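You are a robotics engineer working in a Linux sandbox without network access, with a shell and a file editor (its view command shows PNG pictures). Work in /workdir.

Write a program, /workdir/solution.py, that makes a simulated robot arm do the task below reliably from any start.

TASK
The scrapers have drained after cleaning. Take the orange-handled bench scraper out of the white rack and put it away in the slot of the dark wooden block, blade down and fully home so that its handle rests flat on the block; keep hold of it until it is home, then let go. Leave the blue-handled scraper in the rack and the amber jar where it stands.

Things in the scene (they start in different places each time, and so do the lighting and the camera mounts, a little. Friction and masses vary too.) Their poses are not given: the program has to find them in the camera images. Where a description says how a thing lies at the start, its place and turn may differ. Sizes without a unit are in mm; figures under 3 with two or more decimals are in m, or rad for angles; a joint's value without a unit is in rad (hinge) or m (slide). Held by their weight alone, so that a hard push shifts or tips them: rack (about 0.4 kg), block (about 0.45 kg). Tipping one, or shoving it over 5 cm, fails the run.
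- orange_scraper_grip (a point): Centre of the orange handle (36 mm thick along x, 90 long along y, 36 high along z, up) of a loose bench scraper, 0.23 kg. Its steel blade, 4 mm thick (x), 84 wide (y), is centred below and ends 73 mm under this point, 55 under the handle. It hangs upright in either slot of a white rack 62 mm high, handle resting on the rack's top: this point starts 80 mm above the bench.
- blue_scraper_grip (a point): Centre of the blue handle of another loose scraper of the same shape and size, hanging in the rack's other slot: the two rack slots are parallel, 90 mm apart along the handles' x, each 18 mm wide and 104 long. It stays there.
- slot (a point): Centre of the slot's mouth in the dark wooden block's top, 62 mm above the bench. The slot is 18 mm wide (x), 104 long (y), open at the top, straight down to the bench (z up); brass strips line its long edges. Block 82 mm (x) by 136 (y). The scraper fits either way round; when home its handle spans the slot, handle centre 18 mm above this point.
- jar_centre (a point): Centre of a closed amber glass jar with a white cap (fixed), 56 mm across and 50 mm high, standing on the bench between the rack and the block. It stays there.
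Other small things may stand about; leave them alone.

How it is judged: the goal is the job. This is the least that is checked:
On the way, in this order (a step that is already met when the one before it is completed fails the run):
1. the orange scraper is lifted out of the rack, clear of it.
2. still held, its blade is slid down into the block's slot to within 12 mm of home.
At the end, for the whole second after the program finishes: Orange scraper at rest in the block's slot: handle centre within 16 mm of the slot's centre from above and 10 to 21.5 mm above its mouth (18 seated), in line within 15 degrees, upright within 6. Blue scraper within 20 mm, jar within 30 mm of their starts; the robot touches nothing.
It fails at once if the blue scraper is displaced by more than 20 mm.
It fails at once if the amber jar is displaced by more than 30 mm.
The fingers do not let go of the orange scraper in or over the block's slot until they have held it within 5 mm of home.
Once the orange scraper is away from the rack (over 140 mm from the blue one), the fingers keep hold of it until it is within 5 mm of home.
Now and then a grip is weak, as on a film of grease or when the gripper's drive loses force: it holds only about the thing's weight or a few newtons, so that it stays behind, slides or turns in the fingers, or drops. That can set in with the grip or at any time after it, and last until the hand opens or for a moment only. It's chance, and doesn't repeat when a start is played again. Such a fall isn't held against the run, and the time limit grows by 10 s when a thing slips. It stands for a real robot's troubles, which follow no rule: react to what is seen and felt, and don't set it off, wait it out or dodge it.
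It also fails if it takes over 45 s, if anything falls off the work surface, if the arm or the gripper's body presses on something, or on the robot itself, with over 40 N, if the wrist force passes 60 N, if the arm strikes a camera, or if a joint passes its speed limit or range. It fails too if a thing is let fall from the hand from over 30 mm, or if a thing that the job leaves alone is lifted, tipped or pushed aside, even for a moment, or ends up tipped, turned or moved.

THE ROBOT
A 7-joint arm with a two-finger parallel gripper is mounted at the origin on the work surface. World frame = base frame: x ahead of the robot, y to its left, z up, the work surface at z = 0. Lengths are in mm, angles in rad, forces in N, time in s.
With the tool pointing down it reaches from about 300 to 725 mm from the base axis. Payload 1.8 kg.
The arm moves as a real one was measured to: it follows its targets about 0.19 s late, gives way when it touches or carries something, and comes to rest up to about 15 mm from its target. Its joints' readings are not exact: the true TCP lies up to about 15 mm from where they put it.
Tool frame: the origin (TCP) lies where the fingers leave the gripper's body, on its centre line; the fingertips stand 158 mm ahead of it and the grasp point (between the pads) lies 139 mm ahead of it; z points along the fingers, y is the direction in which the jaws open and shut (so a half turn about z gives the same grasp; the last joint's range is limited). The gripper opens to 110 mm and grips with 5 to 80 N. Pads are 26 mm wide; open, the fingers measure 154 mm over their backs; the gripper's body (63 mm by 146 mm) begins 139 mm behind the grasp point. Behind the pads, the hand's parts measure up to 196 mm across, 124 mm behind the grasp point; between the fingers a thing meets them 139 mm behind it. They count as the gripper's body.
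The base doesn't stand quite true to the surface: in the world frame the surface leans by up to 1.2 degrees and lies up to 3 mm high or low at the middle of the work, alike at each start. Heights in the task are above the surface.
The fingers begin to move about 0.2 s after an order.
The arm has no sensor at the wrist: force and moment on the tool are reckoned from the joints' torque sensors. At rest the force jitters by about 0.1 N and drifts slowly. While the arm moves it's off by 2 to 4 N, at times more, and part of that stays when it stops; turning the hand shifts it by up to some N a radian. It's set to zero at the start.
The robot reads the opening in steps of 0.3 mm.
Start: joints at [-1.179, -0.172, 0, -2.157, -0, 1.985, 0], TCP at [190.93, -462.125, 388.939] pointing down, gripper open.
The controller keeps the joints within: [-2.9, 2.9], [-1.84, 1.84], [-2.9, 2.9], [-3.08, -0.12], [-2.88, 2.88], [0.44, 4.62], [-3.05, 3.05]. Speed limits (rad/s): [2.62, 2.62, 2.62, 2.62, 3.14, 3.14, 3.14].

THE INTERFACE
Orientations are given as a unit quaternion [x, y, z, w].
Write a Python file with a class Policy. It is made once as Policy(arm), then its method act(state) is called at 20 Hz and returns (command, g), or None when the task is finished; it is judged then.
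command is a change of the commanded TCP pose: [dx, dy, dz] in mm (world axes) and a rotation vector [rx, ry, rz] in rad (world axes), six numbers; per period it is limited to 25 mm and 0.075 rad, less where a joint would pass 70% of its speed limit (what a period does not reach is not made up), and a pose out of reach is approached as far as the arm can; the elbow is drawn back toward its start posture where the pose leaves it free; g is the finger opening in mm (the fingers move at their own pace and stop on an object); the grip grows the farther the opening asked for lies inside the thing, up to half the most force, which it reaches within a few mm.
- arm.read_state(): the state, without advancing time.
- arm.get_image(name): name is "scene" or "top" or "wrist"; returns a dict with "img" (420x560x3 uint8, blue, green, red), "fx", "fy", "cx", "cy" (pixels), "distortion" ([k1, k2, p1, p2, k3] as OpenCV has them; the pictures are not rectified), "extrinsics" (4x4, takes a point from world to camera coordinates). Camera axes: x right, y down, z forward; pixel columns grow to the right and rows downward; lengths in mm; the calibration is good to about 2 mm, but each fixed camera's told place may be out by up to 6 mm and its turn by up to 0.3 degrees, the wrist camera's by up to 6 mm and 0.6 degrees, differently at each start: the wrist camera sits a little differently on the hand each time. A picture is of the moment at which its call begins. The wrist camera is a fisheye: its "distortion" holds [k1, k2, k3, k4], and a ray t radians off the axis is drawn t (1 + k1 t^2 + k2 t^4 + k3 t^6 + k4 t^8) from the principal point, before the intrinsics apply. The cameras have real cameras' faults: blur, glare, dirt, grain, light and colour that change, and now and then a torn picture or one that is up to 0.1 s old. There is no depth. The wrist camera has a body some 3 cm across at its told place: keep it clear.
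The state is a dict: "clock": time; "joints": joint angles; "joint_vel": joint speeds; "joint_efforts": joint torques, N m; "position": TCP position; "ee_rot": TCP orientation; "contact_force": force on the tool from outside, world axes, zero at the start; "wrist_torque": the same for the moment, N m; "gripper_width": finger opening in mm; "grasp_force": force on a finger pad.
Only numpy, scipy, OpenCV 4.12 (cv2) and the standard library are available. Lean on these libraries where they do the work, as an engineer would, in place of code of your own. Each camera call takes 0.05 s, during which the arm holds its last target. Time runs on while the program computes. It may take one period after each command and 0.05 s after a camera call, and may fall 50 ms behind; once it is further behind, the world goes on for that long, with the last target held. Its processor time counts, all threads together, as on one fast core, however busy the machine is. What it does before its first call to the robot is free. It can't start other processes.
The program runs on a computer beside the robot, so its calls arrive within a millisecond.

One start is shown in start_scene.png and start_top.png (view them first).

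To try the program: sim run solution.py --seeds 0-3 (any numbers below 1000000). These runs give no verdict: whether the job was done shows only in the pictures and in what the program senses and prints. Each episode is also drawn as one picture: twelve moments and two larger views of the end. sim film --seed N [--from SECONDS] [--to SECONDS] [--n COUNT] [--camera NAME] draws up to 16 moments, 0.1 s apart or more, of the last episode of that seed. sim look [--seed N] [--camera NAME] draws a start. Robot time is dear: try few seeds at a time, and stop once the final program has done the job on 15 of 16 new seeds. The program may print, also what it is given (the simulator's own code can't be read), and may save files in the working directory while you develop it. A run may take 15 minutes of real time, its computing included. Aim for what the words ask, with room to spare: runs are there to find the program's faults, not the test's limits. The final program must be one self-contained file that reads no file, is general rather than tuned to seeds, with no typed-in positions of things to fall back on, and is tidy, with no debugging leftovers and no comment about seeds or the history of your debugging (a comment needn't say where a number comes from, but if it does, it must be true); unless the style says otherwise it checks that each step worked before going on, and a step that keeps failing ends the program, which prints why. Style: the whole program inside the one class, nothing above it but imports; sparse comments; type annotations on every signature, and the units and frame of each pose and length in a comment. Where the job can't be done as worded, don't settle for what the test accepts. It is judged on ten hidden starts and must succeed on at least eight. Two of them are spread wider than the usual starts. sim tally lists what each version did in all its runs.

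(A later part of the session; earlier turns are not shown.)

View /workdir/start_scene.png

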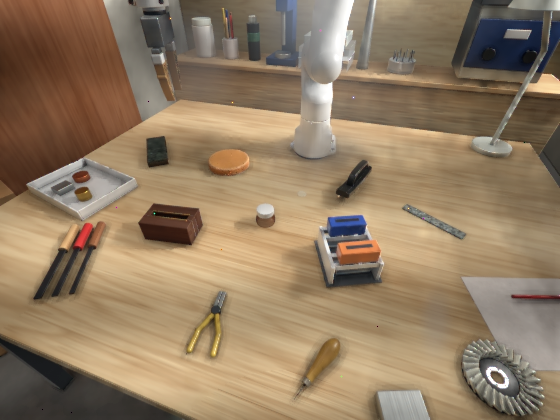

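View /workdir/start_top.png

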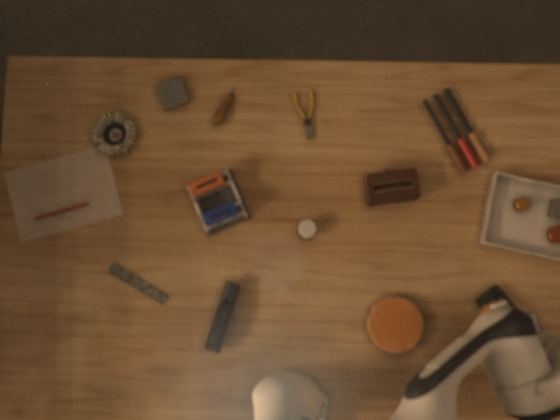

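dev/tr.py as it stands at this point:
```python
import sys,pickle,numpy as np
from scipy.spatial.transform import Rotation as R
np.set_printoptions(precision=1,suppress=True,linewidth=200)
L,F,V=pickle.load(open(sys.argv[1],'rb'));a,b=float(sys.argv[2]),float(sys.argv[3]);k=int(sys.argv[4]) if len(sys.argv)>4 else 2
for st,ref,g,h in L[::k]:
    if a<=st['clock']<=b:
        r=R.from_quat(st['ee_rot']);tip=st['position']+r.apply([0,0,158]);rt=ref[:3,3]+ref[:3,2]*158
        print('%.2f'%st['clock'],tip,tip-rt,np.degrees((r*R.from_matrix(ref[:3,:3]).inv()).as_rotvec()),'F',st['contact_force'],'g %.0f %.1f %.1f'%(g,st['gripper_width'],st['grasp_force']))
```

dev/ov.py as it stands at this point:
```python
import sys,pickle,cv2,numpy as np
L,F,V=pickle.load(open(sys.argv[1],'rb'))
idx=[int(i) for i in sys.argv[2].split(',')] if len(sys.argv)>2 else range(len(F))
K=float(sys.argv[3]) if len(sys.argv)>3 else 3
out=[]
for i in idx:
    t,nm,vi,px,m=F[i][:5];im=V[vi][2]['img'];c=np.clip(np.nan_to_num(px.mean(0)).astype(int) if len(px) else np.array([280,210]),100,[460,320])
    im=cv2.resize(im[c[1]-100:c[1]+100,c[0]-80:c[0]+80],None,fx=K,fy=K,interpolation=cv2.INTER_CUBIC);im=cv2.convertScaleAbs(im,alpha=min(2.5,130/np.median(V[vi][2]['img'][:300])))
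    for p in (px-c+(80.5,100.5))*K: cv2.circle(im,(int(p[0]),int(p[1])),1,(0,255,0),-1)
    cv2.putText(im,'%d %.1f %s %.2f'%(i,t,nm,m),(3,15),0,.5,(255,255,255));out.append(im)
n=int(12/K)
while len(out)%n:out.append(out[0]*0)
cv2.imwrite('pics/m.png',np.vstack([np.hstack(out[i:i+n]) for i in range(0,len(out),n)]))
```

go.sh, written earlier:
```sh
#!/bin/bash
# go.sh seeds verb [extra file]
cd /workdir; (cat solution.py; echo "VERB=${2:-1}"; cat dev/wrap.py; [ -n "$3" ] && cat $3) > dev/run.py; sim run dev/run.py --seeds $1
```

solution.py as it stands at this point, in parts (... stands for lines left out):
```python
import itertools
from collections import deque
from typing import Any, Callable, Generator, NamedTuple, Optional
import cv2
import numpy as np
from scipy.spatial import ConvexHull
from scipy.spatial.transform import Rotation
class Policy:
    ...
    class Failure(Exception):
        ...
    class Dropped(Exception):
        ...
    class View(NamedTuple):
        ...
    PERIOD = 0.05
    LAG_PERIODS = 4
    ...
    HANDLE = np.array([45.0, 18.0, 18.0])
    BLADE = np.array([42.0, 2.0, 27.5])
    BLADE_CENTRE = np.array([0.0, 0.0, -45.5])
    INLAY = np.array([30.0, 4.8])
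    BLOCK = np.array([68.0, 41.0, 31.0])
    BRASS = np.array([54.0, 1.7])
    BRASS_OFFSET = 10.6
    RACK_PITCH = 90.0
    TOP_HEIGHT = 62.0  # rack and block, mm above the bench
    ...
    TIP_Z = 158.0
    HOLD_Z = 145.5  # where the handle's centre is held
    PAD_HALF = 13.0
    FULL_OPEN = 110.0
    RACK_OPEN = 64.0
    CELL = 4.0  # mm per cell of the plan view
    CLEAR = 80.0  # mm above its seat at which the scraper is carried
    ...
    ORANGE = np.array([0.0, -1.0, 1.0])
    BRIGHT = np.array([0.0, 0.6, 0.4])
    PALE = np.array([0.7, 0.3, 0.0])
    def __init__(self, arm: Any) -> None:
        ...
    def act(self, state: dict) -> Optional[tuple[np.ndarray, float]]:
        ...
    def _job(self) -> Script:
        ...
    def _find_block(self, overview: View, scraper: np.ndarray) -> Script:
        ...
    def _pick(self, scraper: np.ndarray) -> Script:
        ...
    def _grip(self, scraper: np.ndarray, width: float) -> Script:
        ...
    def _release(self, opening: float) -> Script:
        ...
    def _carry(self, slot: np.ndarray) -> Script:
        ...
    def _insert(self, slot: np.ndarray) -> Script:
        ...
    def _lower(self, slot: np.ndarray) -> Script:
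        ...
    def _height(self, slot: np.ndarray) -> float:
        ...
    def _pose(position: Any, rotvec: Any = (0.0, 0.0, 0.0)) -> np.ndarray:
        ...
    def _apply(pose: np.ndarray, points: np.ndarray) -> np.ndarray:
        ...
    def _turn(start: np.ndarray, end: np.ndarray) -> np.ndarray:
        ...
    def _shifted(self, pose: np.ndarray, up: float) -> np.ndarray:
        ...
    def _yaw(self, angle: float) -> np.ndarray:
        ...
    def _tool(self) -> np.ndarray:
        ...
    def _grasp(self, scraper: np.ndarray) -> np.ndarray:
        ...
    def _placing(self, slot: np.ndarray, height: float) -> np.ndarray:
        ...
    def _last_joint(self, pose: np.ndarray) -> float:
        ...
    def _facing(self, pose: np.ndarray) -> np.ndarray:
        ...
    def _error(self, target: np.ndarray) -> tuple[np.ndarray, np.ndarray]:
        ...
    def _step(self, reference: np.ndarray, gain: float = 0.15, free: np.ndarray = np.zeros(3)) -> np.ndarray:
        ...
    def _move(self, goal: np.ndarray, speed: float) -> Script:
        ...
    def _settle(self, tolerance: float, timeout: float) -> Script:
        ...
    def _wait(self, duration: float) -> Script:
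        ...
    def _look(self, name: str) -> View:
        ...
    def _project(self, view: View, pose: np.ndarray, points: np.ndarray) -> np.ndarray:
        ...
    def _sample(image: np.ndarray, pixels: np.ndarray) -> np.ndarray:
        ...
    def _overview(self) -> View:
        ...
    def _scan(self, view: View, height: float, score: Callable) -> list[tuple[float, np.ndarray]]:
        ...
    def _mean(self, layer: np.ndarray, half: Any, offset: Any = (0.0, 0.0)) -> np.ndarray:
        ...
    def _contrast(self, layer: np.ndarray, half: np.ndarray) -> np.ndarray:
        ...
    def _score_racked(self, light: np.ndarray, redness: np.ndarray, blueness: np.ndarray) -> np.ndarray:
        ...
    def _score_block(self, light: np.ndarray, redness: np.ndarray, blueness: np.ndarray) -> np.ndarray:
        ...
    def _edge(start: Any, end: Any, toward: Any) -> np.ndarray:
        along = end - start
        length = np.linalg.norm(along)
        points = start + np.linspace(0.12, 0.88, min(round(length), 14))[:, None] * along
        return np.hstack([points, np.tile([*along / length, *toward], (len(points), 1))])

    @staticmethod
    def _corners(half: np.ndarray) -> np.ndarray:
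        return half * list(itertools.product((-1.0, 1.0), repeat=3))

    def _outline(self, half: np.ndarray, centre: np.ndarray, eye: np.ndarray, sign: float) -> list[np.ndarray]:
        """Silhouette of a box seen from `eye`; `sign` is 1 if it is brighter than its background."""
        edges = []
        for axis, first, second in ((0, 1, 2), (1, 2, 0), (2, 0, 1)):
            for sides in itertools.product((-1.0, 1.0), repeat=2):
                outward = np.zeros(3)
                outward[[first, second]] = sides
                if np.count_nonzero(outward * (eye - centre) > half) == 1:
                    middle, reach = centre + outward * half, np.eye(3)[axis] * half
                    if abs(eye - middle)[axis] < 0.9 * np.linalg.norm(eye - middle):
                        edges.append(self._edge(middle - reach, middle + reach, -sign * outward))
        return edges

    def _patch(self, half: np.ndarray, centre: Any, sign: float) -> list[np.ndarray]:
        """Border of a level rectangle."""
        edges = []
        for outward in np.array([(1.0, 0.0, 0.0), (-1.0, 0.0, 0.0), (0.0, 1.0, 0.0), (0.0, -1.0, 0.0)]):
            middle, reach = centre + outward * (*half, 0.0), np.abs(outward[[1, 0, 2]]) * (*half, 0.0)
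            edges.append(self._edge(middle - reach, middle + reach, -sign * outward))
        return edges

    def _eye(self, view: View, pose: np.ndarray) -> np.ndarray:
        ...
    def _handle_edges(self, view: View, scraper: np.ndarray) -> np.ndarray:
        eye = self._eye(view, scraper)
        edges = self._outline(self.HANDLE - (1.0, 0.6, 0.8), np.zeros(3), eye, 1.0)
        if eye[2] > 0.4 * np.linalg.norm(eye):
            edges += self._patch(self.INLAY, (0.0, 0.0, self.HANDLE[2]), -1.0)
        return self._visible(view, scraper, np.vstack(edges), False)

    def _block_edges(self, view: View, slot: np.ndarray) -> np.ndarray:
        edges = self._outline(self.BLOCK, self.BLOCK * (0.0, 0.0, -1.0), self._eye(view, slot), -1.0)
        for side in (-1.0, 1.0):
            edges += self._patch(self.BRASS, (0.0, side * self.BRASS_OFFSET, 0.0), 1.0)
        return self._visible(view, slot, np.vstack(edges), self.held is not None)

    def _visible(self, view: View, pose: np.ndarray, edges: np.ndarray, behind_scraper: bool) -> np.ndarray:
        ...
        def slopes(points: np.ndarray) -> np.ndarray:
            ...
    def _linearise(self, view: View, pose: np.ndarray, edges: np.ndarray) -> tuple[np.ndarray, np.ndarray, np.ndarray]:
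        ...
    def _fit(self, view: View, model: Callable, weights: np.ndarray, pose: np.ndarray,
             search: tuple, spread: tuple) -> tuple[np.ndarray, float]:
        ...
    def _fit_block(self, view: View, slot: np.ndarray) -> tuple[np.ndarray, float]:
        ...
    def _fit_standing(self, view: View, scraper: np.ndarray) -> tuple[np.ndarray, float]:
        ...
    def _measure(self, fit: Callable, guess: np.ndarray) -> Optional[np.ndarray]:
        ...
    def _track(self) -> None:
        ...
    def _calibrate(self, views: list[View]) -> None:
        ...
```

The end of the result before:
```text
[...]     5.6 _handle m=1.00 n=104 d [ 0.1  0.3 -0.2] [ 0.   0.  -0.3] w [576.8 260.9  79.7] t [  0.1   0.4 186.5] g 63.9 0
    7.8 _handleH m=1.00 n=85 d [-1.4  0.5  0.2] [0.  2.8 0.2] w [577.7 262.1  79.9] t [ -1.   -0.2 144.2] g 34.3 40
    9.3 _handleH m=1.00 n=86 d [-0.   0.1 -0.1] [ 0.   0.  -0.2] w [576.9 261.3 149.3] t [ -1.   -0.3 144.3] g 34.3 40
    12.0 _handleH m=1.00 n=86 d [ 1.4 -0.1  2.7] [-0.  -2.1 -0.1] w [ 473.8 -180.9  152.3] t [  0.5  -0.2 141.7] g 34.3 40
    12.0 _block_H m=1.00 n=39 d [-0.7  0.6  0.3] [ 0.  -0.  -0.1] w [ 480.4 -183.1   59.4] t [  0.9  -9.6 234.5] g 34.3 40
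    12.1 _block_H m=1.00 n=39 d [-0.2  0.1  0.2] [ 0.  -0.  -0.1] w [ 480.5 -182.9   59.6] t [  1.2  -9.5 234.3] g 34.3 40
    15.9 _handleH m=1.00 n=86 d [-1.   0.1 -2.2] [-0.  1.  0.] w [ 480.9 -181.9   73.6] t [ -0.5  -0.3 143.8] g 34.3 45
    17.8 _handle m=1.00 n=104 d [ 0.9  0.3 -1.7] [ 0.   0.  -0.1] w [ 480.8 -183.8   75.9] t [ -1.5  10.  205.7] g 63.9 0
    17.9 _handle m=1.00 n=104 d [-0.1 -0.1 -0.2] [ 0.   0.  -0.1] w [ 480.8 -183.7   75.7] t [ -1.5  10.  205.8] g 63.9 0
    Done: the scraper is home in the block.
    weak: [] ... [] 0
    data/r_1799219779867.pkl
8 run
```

```bash
cd /workdir; python3 - <<'E'
s=open('solution.py').read()
a=s.index("    def _outline(");b=s.index("    def _patch(")
s=s[:a]+'''    def _outline(self, half: np.ndarray, centre: np.ndarray, eye: np.ndarray, sign: float, grazing: float) -> list[np.ndarray]:
        """Silhouette of a box seen from `eye`; `sign` is 1 if it is brighter than its background.

        Faces seen at a cosine under `grazing` shine and are left out.
        """
        edges = []
        for axis, first, second in ((0, 1, 2), (1, 2, 0), (2, 0, 1)):
            for sides in itertools.product((-1.0, 1.0), repeat=2):
                outward = np.zeros(3)
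                outward[[first, second]] = sides
                middle, reach = centre + outward * half, np.eye(3)[axis] * half
                facing = (outward * (eye - middle) / np.linalg.norm(eye - middle))[[first, second]]
                if facing.min() <= 0.0 and facing.max() > grazing:
                    edges.append(self._edge(middle - reach, middle + reach, -sign * outward))
        return edges

'''+s[b:]
s=s.replace("np.zeros(3), eye, 1.0)","np.zeros(3), eye, 1.0, 0.3)").replace("self._eye(view, slot), -1.0)","self._eye(view, slot), -1.0, 0.0)")
s=s.replace("min(round(length), 14)","min(round(1.5 * length), 14)")
open('solution.py','w').write(s)
E
cat > dev/rp2.py <<'E'
exec(open('dev/rp.py').read().split("for f in")[0])
for f in sys.argv[1:]:
    L,F,V=pickle.load(open(f,'rb'));p=Policy(a);print(f);o=[];h0=None;bz=0
    for t,nm,vi,px,m,p0,p1,held,se,sp in F[1:]:
        _,a.st,a.c,fw=V[vi];v=p._look('wrist')._replace(from_world=fw);p.held=held
        if nm.startswith('_block'): r,m=p._fit_block(v,p1);bz=r[2,3]
        elif held is None: r,m=p._fit_standing(v,p0);o.append('%.1f'%(r[2,3]-bz-18))
        else:
            if h0 is None:h0=held
            r,m=p._fit(v,p._handle_edges,p.ORANGE,v.tool@h0,(9,3,12,0,0,0),(10,3,10,.005,.002,.02))
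            r2,m2=p._fit(v,p._handle_edges,p.ORANGE,v.tool@h0,(9,3,12,0,.2,0),(10,3,10,.005,.2,.02))
            t1=np.linalg.inv(v.tool)@r;t2=np.linalg.inv(v.tool)@r2
            print('   ',t1[:3,3],'%.2f gap %.1f'%(m,r[2,3]-bz-18),' free',t2[:3,3],'%.1f %.2f'%(np.degrees(t2[2,0]),m2))
    print('   standing',o)
E
python3 dev/rp2.py data/r_*
cat > dev/drop.py <<'E'
_B2=Policy
class Policy(_B2):
    t0=None;done=False
    def _carry(s,slot):
        if s.t0 is None: s.t0=s.state['clock']
        return (yield from super()._carry(slot))
    def act(s,st):
        r=super().act(st)
        if r is not None and s.t0 is not None and DROP_AT<st['clock']-s.t0<DROP_AT+.45: return r[0],42.
        return r
DROP_AT=0.8
E
dev/go.sh 6-7 0 dev/drop.py
```

```text
data/r_1799218976099.pkl
    [  3.1   0.3 144.3] 1.00 gap 4.4  free [  4.    0.5 142.4] -1.8 1.00
    [  3.    0.2 144.3] 1.00 gap 89.0  free [  4.3   0.4 141.6] -2.3 1.00
    [  3.    0.2 144. ] 1.00 gap 84.8  free [  3.    0.2 144. ] 0.0 1.00
    [  3.1   0.2 143.2] 1.00 gap -0.1  free [  2.9   0.2 143.6] 0.2 1.00
   standing ['4.6', '2.7', '3.1', '4.9', '-2.5', '-3.3', '-1.0']
data/r_1799218978602.pkl
    [  2.1   0.6 144.6] 1.00 gap 3.6  free [  2.5   0.7 143.8] -1.1 1.00
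    [  1.9   0.2 151.9] 1.00 gap 80.9  free [  2.7   0.4 150.3] -1.4 1.00
    [  2.8   0.4 148.5] 1.00 gap 84.6  free [  1.9   0.2 150.2] 0.9 1.00
    [  2.8   0.5 148.6] 1.00 gap -0.4  free [  1.7   0.3 150.3] 1.3 1.00
   standing ['1.9', '1.8', '1.9', '2.0', '-0.6', '-1.0']
data/r_1799219731873.pkl
    [  0.4  -1.1 143.5] 1.00 gap 2.5  free [  1.9  -1.  140.6] -2.3 1.00
    [  0.5  -1.1 143.5] 1.00 gap 76.6  free [  2.5  -0.8 139.6] -3.1 1.00
    [  0.5  -1.1 143.5] 1.00 gap 72.3  free [  1.9  -0.9 140.8] -2.3 1.00
    [  0.8  -1.1 142.9] 1.00 gap 0.4  free [  2.9  -0.8 138.6] -3.5 1.00
   standing ['3.2', '2.8', '3.6', '2.3', '-1.2', '-0.2']
data/r_1799219731985.pkl
    [ -1.7   0.2 139.5] 1.00 gap 5.2  free [ -0.4   0.4 137.3] -1.2 1.00
    [ -1.7   0.2 139.5] 1.00 gap 79.5  free [ -0.8   0.3 137.8] -1.1 1.00
    [ -1.6   0.3 139.1] 1.00 gap 81.0  free [ -0.9   0.3 137.9] -0.2 1.00
    [ -1.5   0.3 138.8] 1.00 gap 1.7  free [ -1.1   0.3 138.2] 0.1 1.00
   standing ['4.6', '4.4', '5.8', '5.6', '0.8', '1.0']
data/r_1799219732188.pkl
    [  1.3  -0.7 140.9] 1.00 gap 4.7  free [  1.5  -0.6 140.4] -0.4 1.00
    [  1.2  -0.7 141.4] 1.00 gap 74.5  free [  1.9  -0.6 139.9] -1.1 1.00
    [  1.2  -0.6 140.9] 1.00 gap 78.1  free [  1.7  -0.6 140.1] -0.8 1.00
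    [  1.2  -0.7 141.1] 1.00 gap 0.4  free [  1.7  -0.6 140.1] -0.7 1.00
   standing ['2.5', '1.4', '2.7', '3.4', '1.1', '1.5']
data/r_1799219732855.pkl
    [  0.9  -0.8 142.9] 1.00 gap 4.4  free [  2.   -0.6 141. ] -1.9 1.00
    [  0.8  -0.8 143.4] 1.00 gap 74.3  free [  2.3  -0.5 140.5] -2.4 1.00
    [  0.7  -0.7 143.6] 1.00 gap 76.3  free [  1.8  -0.5 141.5] -1.6 1.00
    [  0.4  -0.5 141.9] 1.00 gap -1.6  free [ -0.6  -0.7 143.9] 1.7 1.00
   standing ['3.8', '4.9', '3.9', '4.9', '-0.5', '-0.7']
data/r_1799219779867.pkl
    [  1.    0.  140.6] 1.00 gap 6.3  free [  0.3  -0.1 141.8] 1.2 1.00
    [  1.1  -0.  140.4] 1.00 gap 76.0  free [  0.6  -0.1 141.1] 0.6 1.00
    [  0.7  -0.1 141.3] 1.00 gap 75.5  free [ -0.   -0.2 142.7] 1.3 1.00
    [  0.7  -0.1 141.5] 1.00 gap -1.8  free [  0.3  -0.2 142.2] 0.6 1.00
   standing ['6.1', '6.2', '5.6', '4.7', '-1.4', '-1.6']
data/r_1799219780483.pkl
    [  1.    0.3 140.4] 1.00 gap 5.8  free [  0.8   0.3 140.9] 0.6 1.00
    [  1.1   0.3 140.3] 1.00 gap 78.7  free [  0.9   0.3 140.6] 0.5 1.00
    [  1.1   0.4 140.2] 1.00 gap 77.8  free [  0.8   0.3 140.9] 0.6 1.00
    [  1.9   0.7 136.6] 1.00 gap 3.0  free [ -0.2   0.4 140.3] 3.2 1.00
   standing ['4.2', '4.9', '4.9', '4.1', '-1.7', '-1.8']
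data/r_1799219780727.pkl
    [  2.7  -0.1 138.5] 1.00 gap 7.7  free [  2.1  -0.1 139.7] 0.9 1.00
    [  2.6  -0.  138.7] 1.00 gap 82.0  free [  2.   -0.1 139.9] 1.0 1.00
    [  2.7  -0.  138.4] 1.00 gap 81.1  free [  2.4  -0.1 138.9] 0.3 1.00
    [  2.7  -0.1 138.2] 1.00 gap 1.5  free [  2.1  -0.1 139.3] 1.0 1.00
   standing ['7.6', '6.2', '6.6', '7.2', '1.4', '1.2']
data/r_1799219787037.pkl
    [  2.1  -0.9 139.7] 1.00 gap 6.6  free [  3.8  -0.6 136.4] -2.5 1.00
    [  1.9  -0.7 140.8] 1.00 gap 76.8  free [  3.7  -0.3 137.2] -2.5 1.00
    [  1.9  -0.7 140.8] 1.00 gap 77.8  free [  2.8  -0.6 138.8] -1.4 1.00
    [  2.8  -0.6 139. ] 1.00 gap 5.9  free [  3.4  -0.5 137.7] -1.1 1.00
    [  1.8  -0.7 141.2] 1.00 gap 71.5  free [  2.7  -0.6 139.5] -1.2 1.00
    [  2.5  -0.6 139.7] 1.00 gap 4.7  free [  2.9  -0.6 139.1] -0.7 1.00
   standing ['5.3', '4.5', '6.6', '5.5', '6.9', '6.4']
seed 6: ran (15.01 s, 0.36 s of it while the program computed)
  peaks (forces smoothed over 0.04 s; joint_speed as a share of its limit): {'wrist_N': 2.93, 'joint_speed': 0.24}
  printed:
    Giving up: dropped.
    weak: [(12.11, 0, 38.9), (12.16, 0, 41.1), (12.21, 0, 41.6), (12.26, 0, 41.9), (12.31, 0, 41.9), (12.36, 0, 41.9)] ... [(12.51, 0, 41.9), (12.56, 0, 32.9)] 10
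    data/r_1799219853841.pkl
seed 7: ran (14.42 s, 0.37 s of it while the program computed)
  peaks (forces smoothed over 0.04 s; joint_speed as a share of its limit): {'wrist_N': 3.01, 'joint_speed': 0.23}
  printed:
    Giving up: dropped.
    weak: [(11.52, 0, 38.9), (11.57, 0, 41.1), (11.62, 0, 41.6), (11.67, 0, 41.9), (11.72, 0, 41.9), (11.77, 0, 41.9)] ... [(11.92, 0, 41.9), (11.97, 0, 32.9)] 10
    data/r_1799219853263.pkl
seed 6 drawn, picture: /workdir/pics/film_21_6.png
seed 7 drawn, picture: /workdir/pics/film_21_7.png
2 run
```

View /workdir/pics/film_21_6.png

View /workdir/pics/film_21_7.png

```bash
cd /workdir; python3 dev/tr.py data/r_1799219787037.pkl 14.5 22.5 3;python3 dev/ov.py data/r_1799219787037.pkl 6,8,10,13,17,19 4
```

View /workdir/pics/m.png

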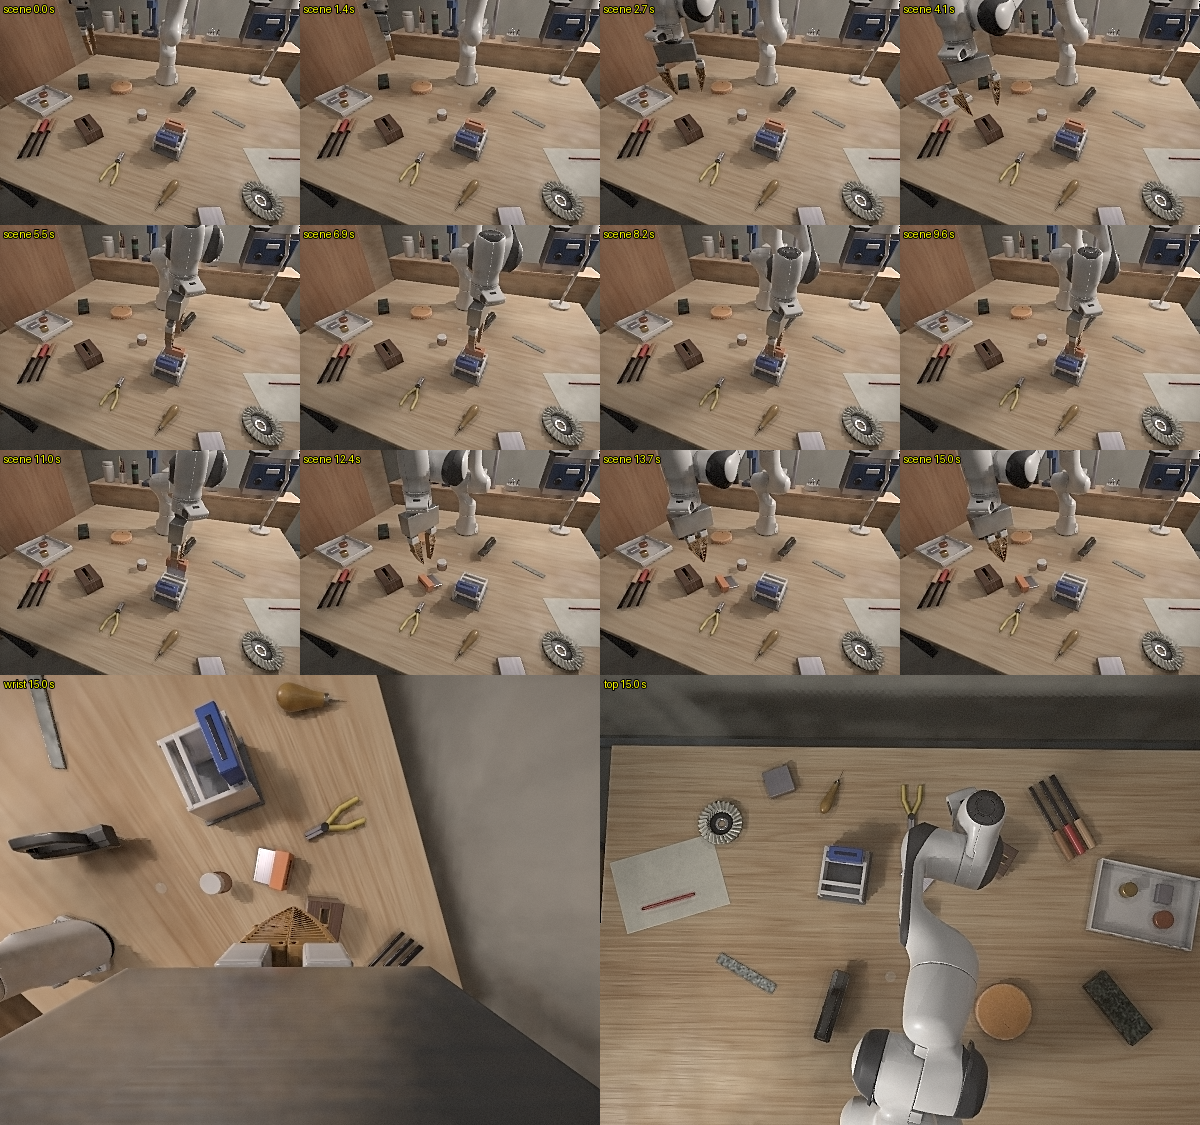

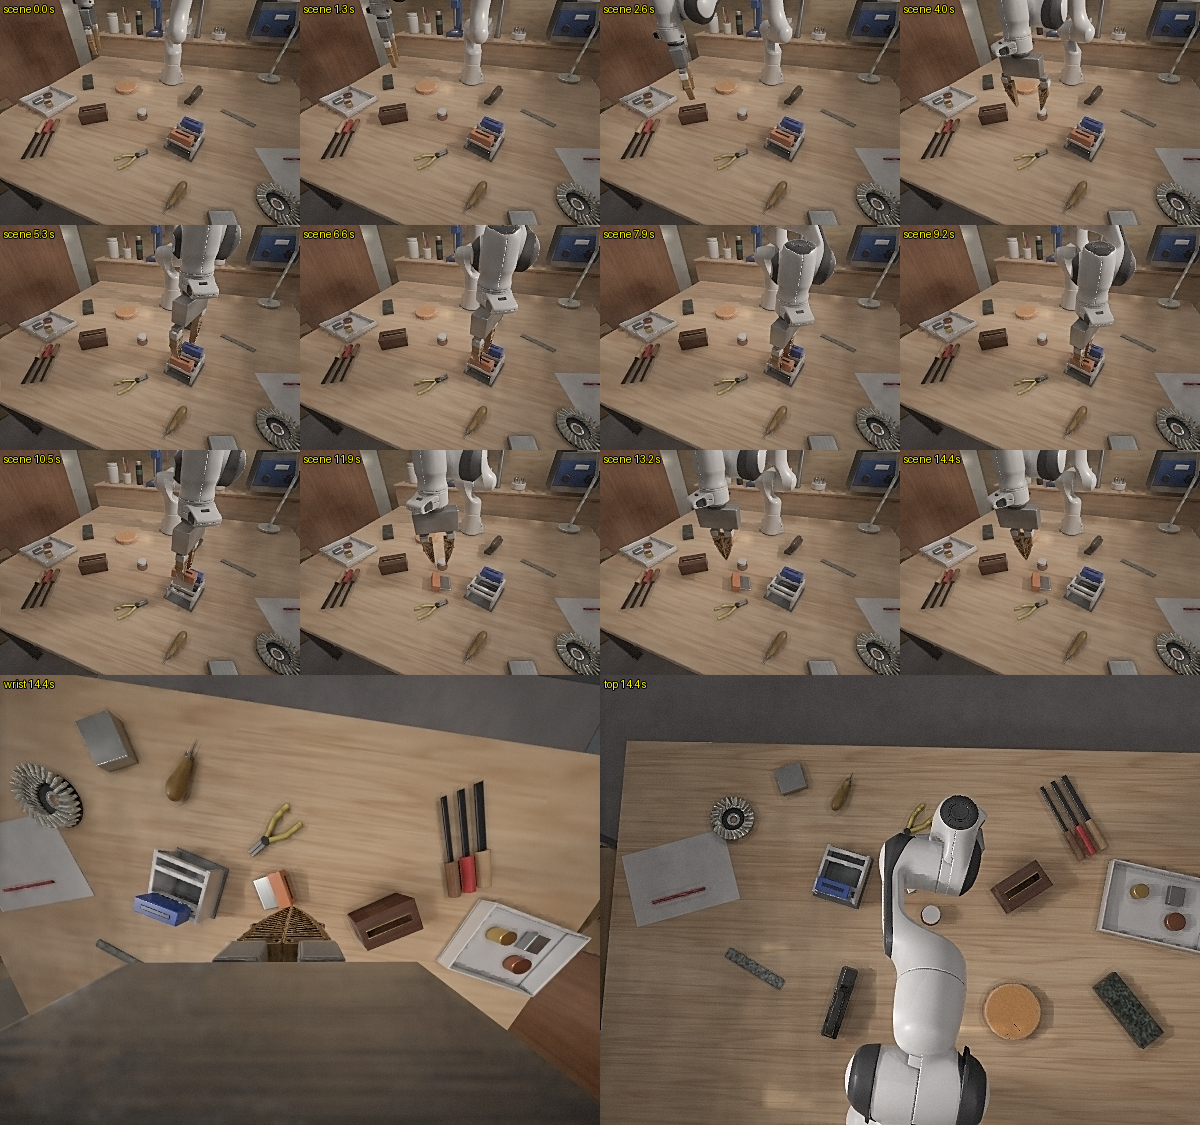

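```text
14.57 [ 618.5 -242.6  118.4] [ 5.2 -2.8 -0.7] [-0.4 -0.3 -0.1] F [ 0.6 -1.1 -2.9] g 0 34.0 40.0
14.72 [ 618.8 -241.8  118.4] [ 5.5 -2.  -0.7] [-0.4 -0.3 -0.1] F [ 0.6 -1.  -2.8] g 0 34.0 40.0
14.88 [ 619.1 -241.3  118.6] [ 5.8 -1.5  2. ] [-0.4 -0.3 -0.1] F [ 0.8 -1.2 -3.2] g 0 34.0 40.0
15.03 [ 619.3 -241.2  119. ] [ 6.  -1.4 10. ] [-0.4 -0.4 -0.1] F [ 0.9 -1.1 -3.1] g 0 34.0 40.0
15.18 [ 616.5 -240.3  116.2] [ 3.2 -0.5 14.6] [-0.3 -0.  -0.1] F [ 2.3 -1.3 -1.8] g 0 34.0 40.0
15.32 [ 610.4 -238.7  110.1] [-2.9  1.1 16. ] [ 0.1  0.6 -0.2] F [ 2.3 -1.4 -1.9] g 0 34.0 40.0
15.47 [ 607.  -237.9  104. ] [-6.4  1.9 17.5] [ 0.2  0.8 -0.3] F [ 2.7 -1.8 -2.2] g 0 34.0 40.0
15.62 [ 606.8 -237.8   98.7] [-6.5  2.  19.6] [ 0.2  0.5 -0.3] F [ 1.7 -1.7 -1.8] g 0 34.0 40.0
15.78 [ 607.6 -237.6   92.2] [-5.7  2.2 20.6] [ 0.2  0.3 -0.2] F [ 1.8 -1.9 -1.8] g 0 34.0 40.0
15.93 [ 609.6 -237.8   84.6] [-3.7  2.  20.6] [ 0.1  0.1 -0.2] F [ 1.2 -2.7 -1.8] g 0 34.0 40.0
16.07 [ 611.7 -238.4   76.7] [-1.6  1.4 20.1] [ 0.1 -0.1 -0.2] F [ 1.3 -2.2 -0.9] g 0 34.0 40.0
16.23 [ 613.  -239.1   68.8] [-0.3  0.7 17.2] [ 0.  -0.1 -0.1] F [ 1.  -2.4 -1.5] g 0 34.0 40.0
16.38 [ 613.6 -239.8   61.7] [ 0.3  0.  13.9] [-0.  -0.  -0.1] F [ 2.  -2.2 -1.7] g 0 34.0 40.0
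16.52 [ 613.9 -240.    60.7] [ 0.6 -0.2 12.5] [-0.  -0.1 -0.1] F [ 0.7 -1.   2. ] g 0 34.0 43.1
16.73 [ 613.9 -240.    60.7] [ 0.7 -0.1  7.5] [ 0.  -0.1 -0. ] F [ 0.8 -0.9  2.4] g 0 34.0 42.9
16.88 [ 613.9 -240.    60.8] [ 0.8  0.1 -2.1] [ 0.1 -0.1  0. ] F [ 0.6 -0.9  1.9] g 0 34.0 42.7
17.02 [ 614.5 -240.4   61.7] [  1.5  -0.1 -14. ] [ 0.2 -0.3  0.1] F [ 1.6 -1.5 -2.5] g 0 34.0 40.0
17.18 [ 617.4 -242.2   66.5] [  4.6  -1.6 -23.6] [ 0.  -0.7  0.2] F [ 0.7 -2.  -4.1] g 0 34.0 40.0
17.32 [ 618.5 -243.    78. ] [  5.9  -2.1 -26.4] [ 0.  -0.9  0.4] F [ 1.5 -2.  -4.8] g 0 34.0 40.0
17.48 [ 618. -243.   94.] [  5.5  -1.8 -23.2] [ 0.1 -0.9  0.5] F [ 1.9 -2.8 -4.4] g 0 34.0 40.0
17.62 [ 616.2 -242.5  110. ] [  3.9  -1.1 -16.9] [ 0.2 -0.7  0.5] F [ 2.3 -2.  -4.3] g 0 34.0 40.0
17.77 [ 614.1 -241.9  122.6] [ 1.8 -0.5 -9.3] [ 0.2 -0.4  0.4] F [ 2.  -2.1 -4. ] g 0 34.0 40.0
18.07 [ 611.8 -241.3  133.2] [-0.6  0.2  3.4] [ 0.2 -0.1 -0. ] F [ 1.7 -2.5 -3.6] g 0 34.0 40.0
18.23 [ 611.4 -241.4  133.2] [-1.3  0.4 11.4] [ 0.6 -0.2 -0.5] F [ 1.9 -2.5 -4. ] g 0 34.0 40.0
18.38 [ 611.  -241.8  132.5] [-1.9  0.2 15.5] [ 0.5 -0.2 -0.5] F [ 2.1 -2.4 -2.4] g 0 34.0 40.0
18.52 [ 609.6 -241.3  128.1] [-3.2  0.6 11.2] [ 0.4  0.3 -0.2] F [ 2.1 -2.6 -2.1] g 0 34.0 40.0
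18.68 [ 608.5 -240.7  124. ] [-4.4  1.2  7.1] [ 0.4  0.7 -0.1] F [ 1.3 -2.7 -1.6] g 0 34.0 40.0
18.82 [ 608.  -240.8  122.7] [-4.8  1.2  5.8] [ 0.4  0.8 -0.1] F [ 1.  -2.8 -1.5] g 0 34.0 40.0
18.98 [ 609.2 -241.3  121.3] [-3.7  0.6  4.4] [ 0.2  0.7 -0.1] F [ 0.1 -2.5 -1.5] g 0 34.0 40.0
19.12 [ 611.6 -242.   118.5] [-1.3 -0.   1.5] [ 0.1  0.3 -0. ] F [ 0.2 -2.3 -1.4] g 0 34.0 40.0
19.27 [ 613.2 -242.2  115.5] [ 0.4 -0.3  6.1] [-0.  0. -0.] F [ 0.3 -2.  -1.1] g 0 34.0 40.0
19.43 [ 614.  -242.3  111.8] [ 1.2 -0.3  9.9] [-0.1 -0.1  0. ] F [ 0.4 -2.3 -0.8] g 0 34.0 40.0
19.57 [ 613.7 -242.1  105.1] [ 0.9 -0.1 10.7] [-0.1 -0.2  0. ] F [ 1.2 -2.8 -0.9] g 0 34.0 40.0
19.73 [ 613.  -241.8   96.9] [ 0.1  0.2 10. ] [-0.  -0.1  0. ] F [ 1.4 -2.6 -1.5] g 0 34.0 40.0
19.88 [ 612.6 -241.6   88.9] [-0.3  0.4  9.5] [-0.  0.  0.] F [ 0.2 -2.1 -1. ] g 0 34.0 40.0
20.02 [ 612.6 -241.5   81.4] [-0.3  0.4  9.5] [-0.  0.  0.] F [ 0.5 -2.4 -0.9] g 0 34.0 40.0
20.18 [ 612.8 -241.5   74.1] [-0.1  0.5  9.7] [-0.  0.  0.] F [ 1.6 -2.1 -0.2] g 0 34.0 40.0
20.32 [ 612.9 -241.5   66.7] [0.1 0.5 9.8] [-0.  0.  0.] F [ 1.1 -1.8 -0.2] g 0 34.0 40.0
20.48 [ 613.2 -241.5   60.1] [0.3 0.4 8.2] [-0. -0.  0.] F [-2.  -0.5 13.2] g 0 34.0 48.6
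20.68 [ 613.4 -241.6   60.5] [0.5 0.3 7.5] [-0.1 -0.1 -0. ] F [-1.2 -0.7  7.2] g 0 34.0 44.5
20.82 [ 613.4 -241.6   60.5] [0.5 0.3 4.1] [-0.1 -0.1 -0. ] F [-1.2 -0.9  7.2] g 0 34.0 44.6
20.98 [ 613.4 -241.6   60.5] [0.6 0.3 3. ] [-0.1 -0.1 -0. ] F [-1.3 -0.9  7. ] g 64 34.0 44.5
21.12 [ 613.4 -241.6   60.6] [0.6 0.3 3. ] [-0.1 -0.1 -0. ] F [-1.4 -0.9  6.6] g 64 34.0 44.2
21.27 [ 613.6 -241.7   61. ] [0.7 0.2 3.4] [-0.1 -0.1 -0. ] F [-0.6 -1.4  5.6] g 64 56.3 1.8
21.43 [ 613.6 -241.7   61. ] [0.8 0.2 2.4] [-0.1 -0.1 -0. ] F [-1.  -1.3  5.4] g 64 63.6 2.1
21.57 [ 613.6 -241.7   61. ] [  0.8   0.2 -10.1] [-0.1 -0.1 -0. ] F [-1.  -1.3  5.3] g 64 63.9 2.1
21.73 [ 614.3 -242.    62.5] [  1.5  -0.  -28.5] [-0.1 -0.3 -0. ] F [ 0.8 -2.2  0.1] g 64 63.9 0.0
21.88 [ 618.6 -243.5   71.1] [  5.7  -1.5 -38.4] [-0.4 -0.9 -0. ] F [ 1.  -2.  -1.7] g 64 63.9 0.0
22.02 [ 621.2 -244.6   89.6] [  8.3  -2.6 -28. ] [-0.5 -1.3 -0.1] F [ 1.5 -2.7 -1.9] g 64 63.9 0.0
22.18 [ 621.9 -245.   108.4] [ 9.1 -3.1 -9.1] [-0.6 -1.6 -0.2] F [ 2.1 -3.2 -0.1] g 64 63.9 0.0
22.32 [ 621.4 -244.9  116. ] [ 8.6 -3.  -1.5] [-0.7 -1.7 -0.2] F [ 1.8 -2.4 -0.4] g 64 63.9 0.0
22.48 [ 620.7 -244.7  116. ] [ 7.9 -2.7 -1.5] [-0.6 -1.6 -0.2] F [ 2.4 -2.4 -0.9] g 64 63.9 0.0
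```

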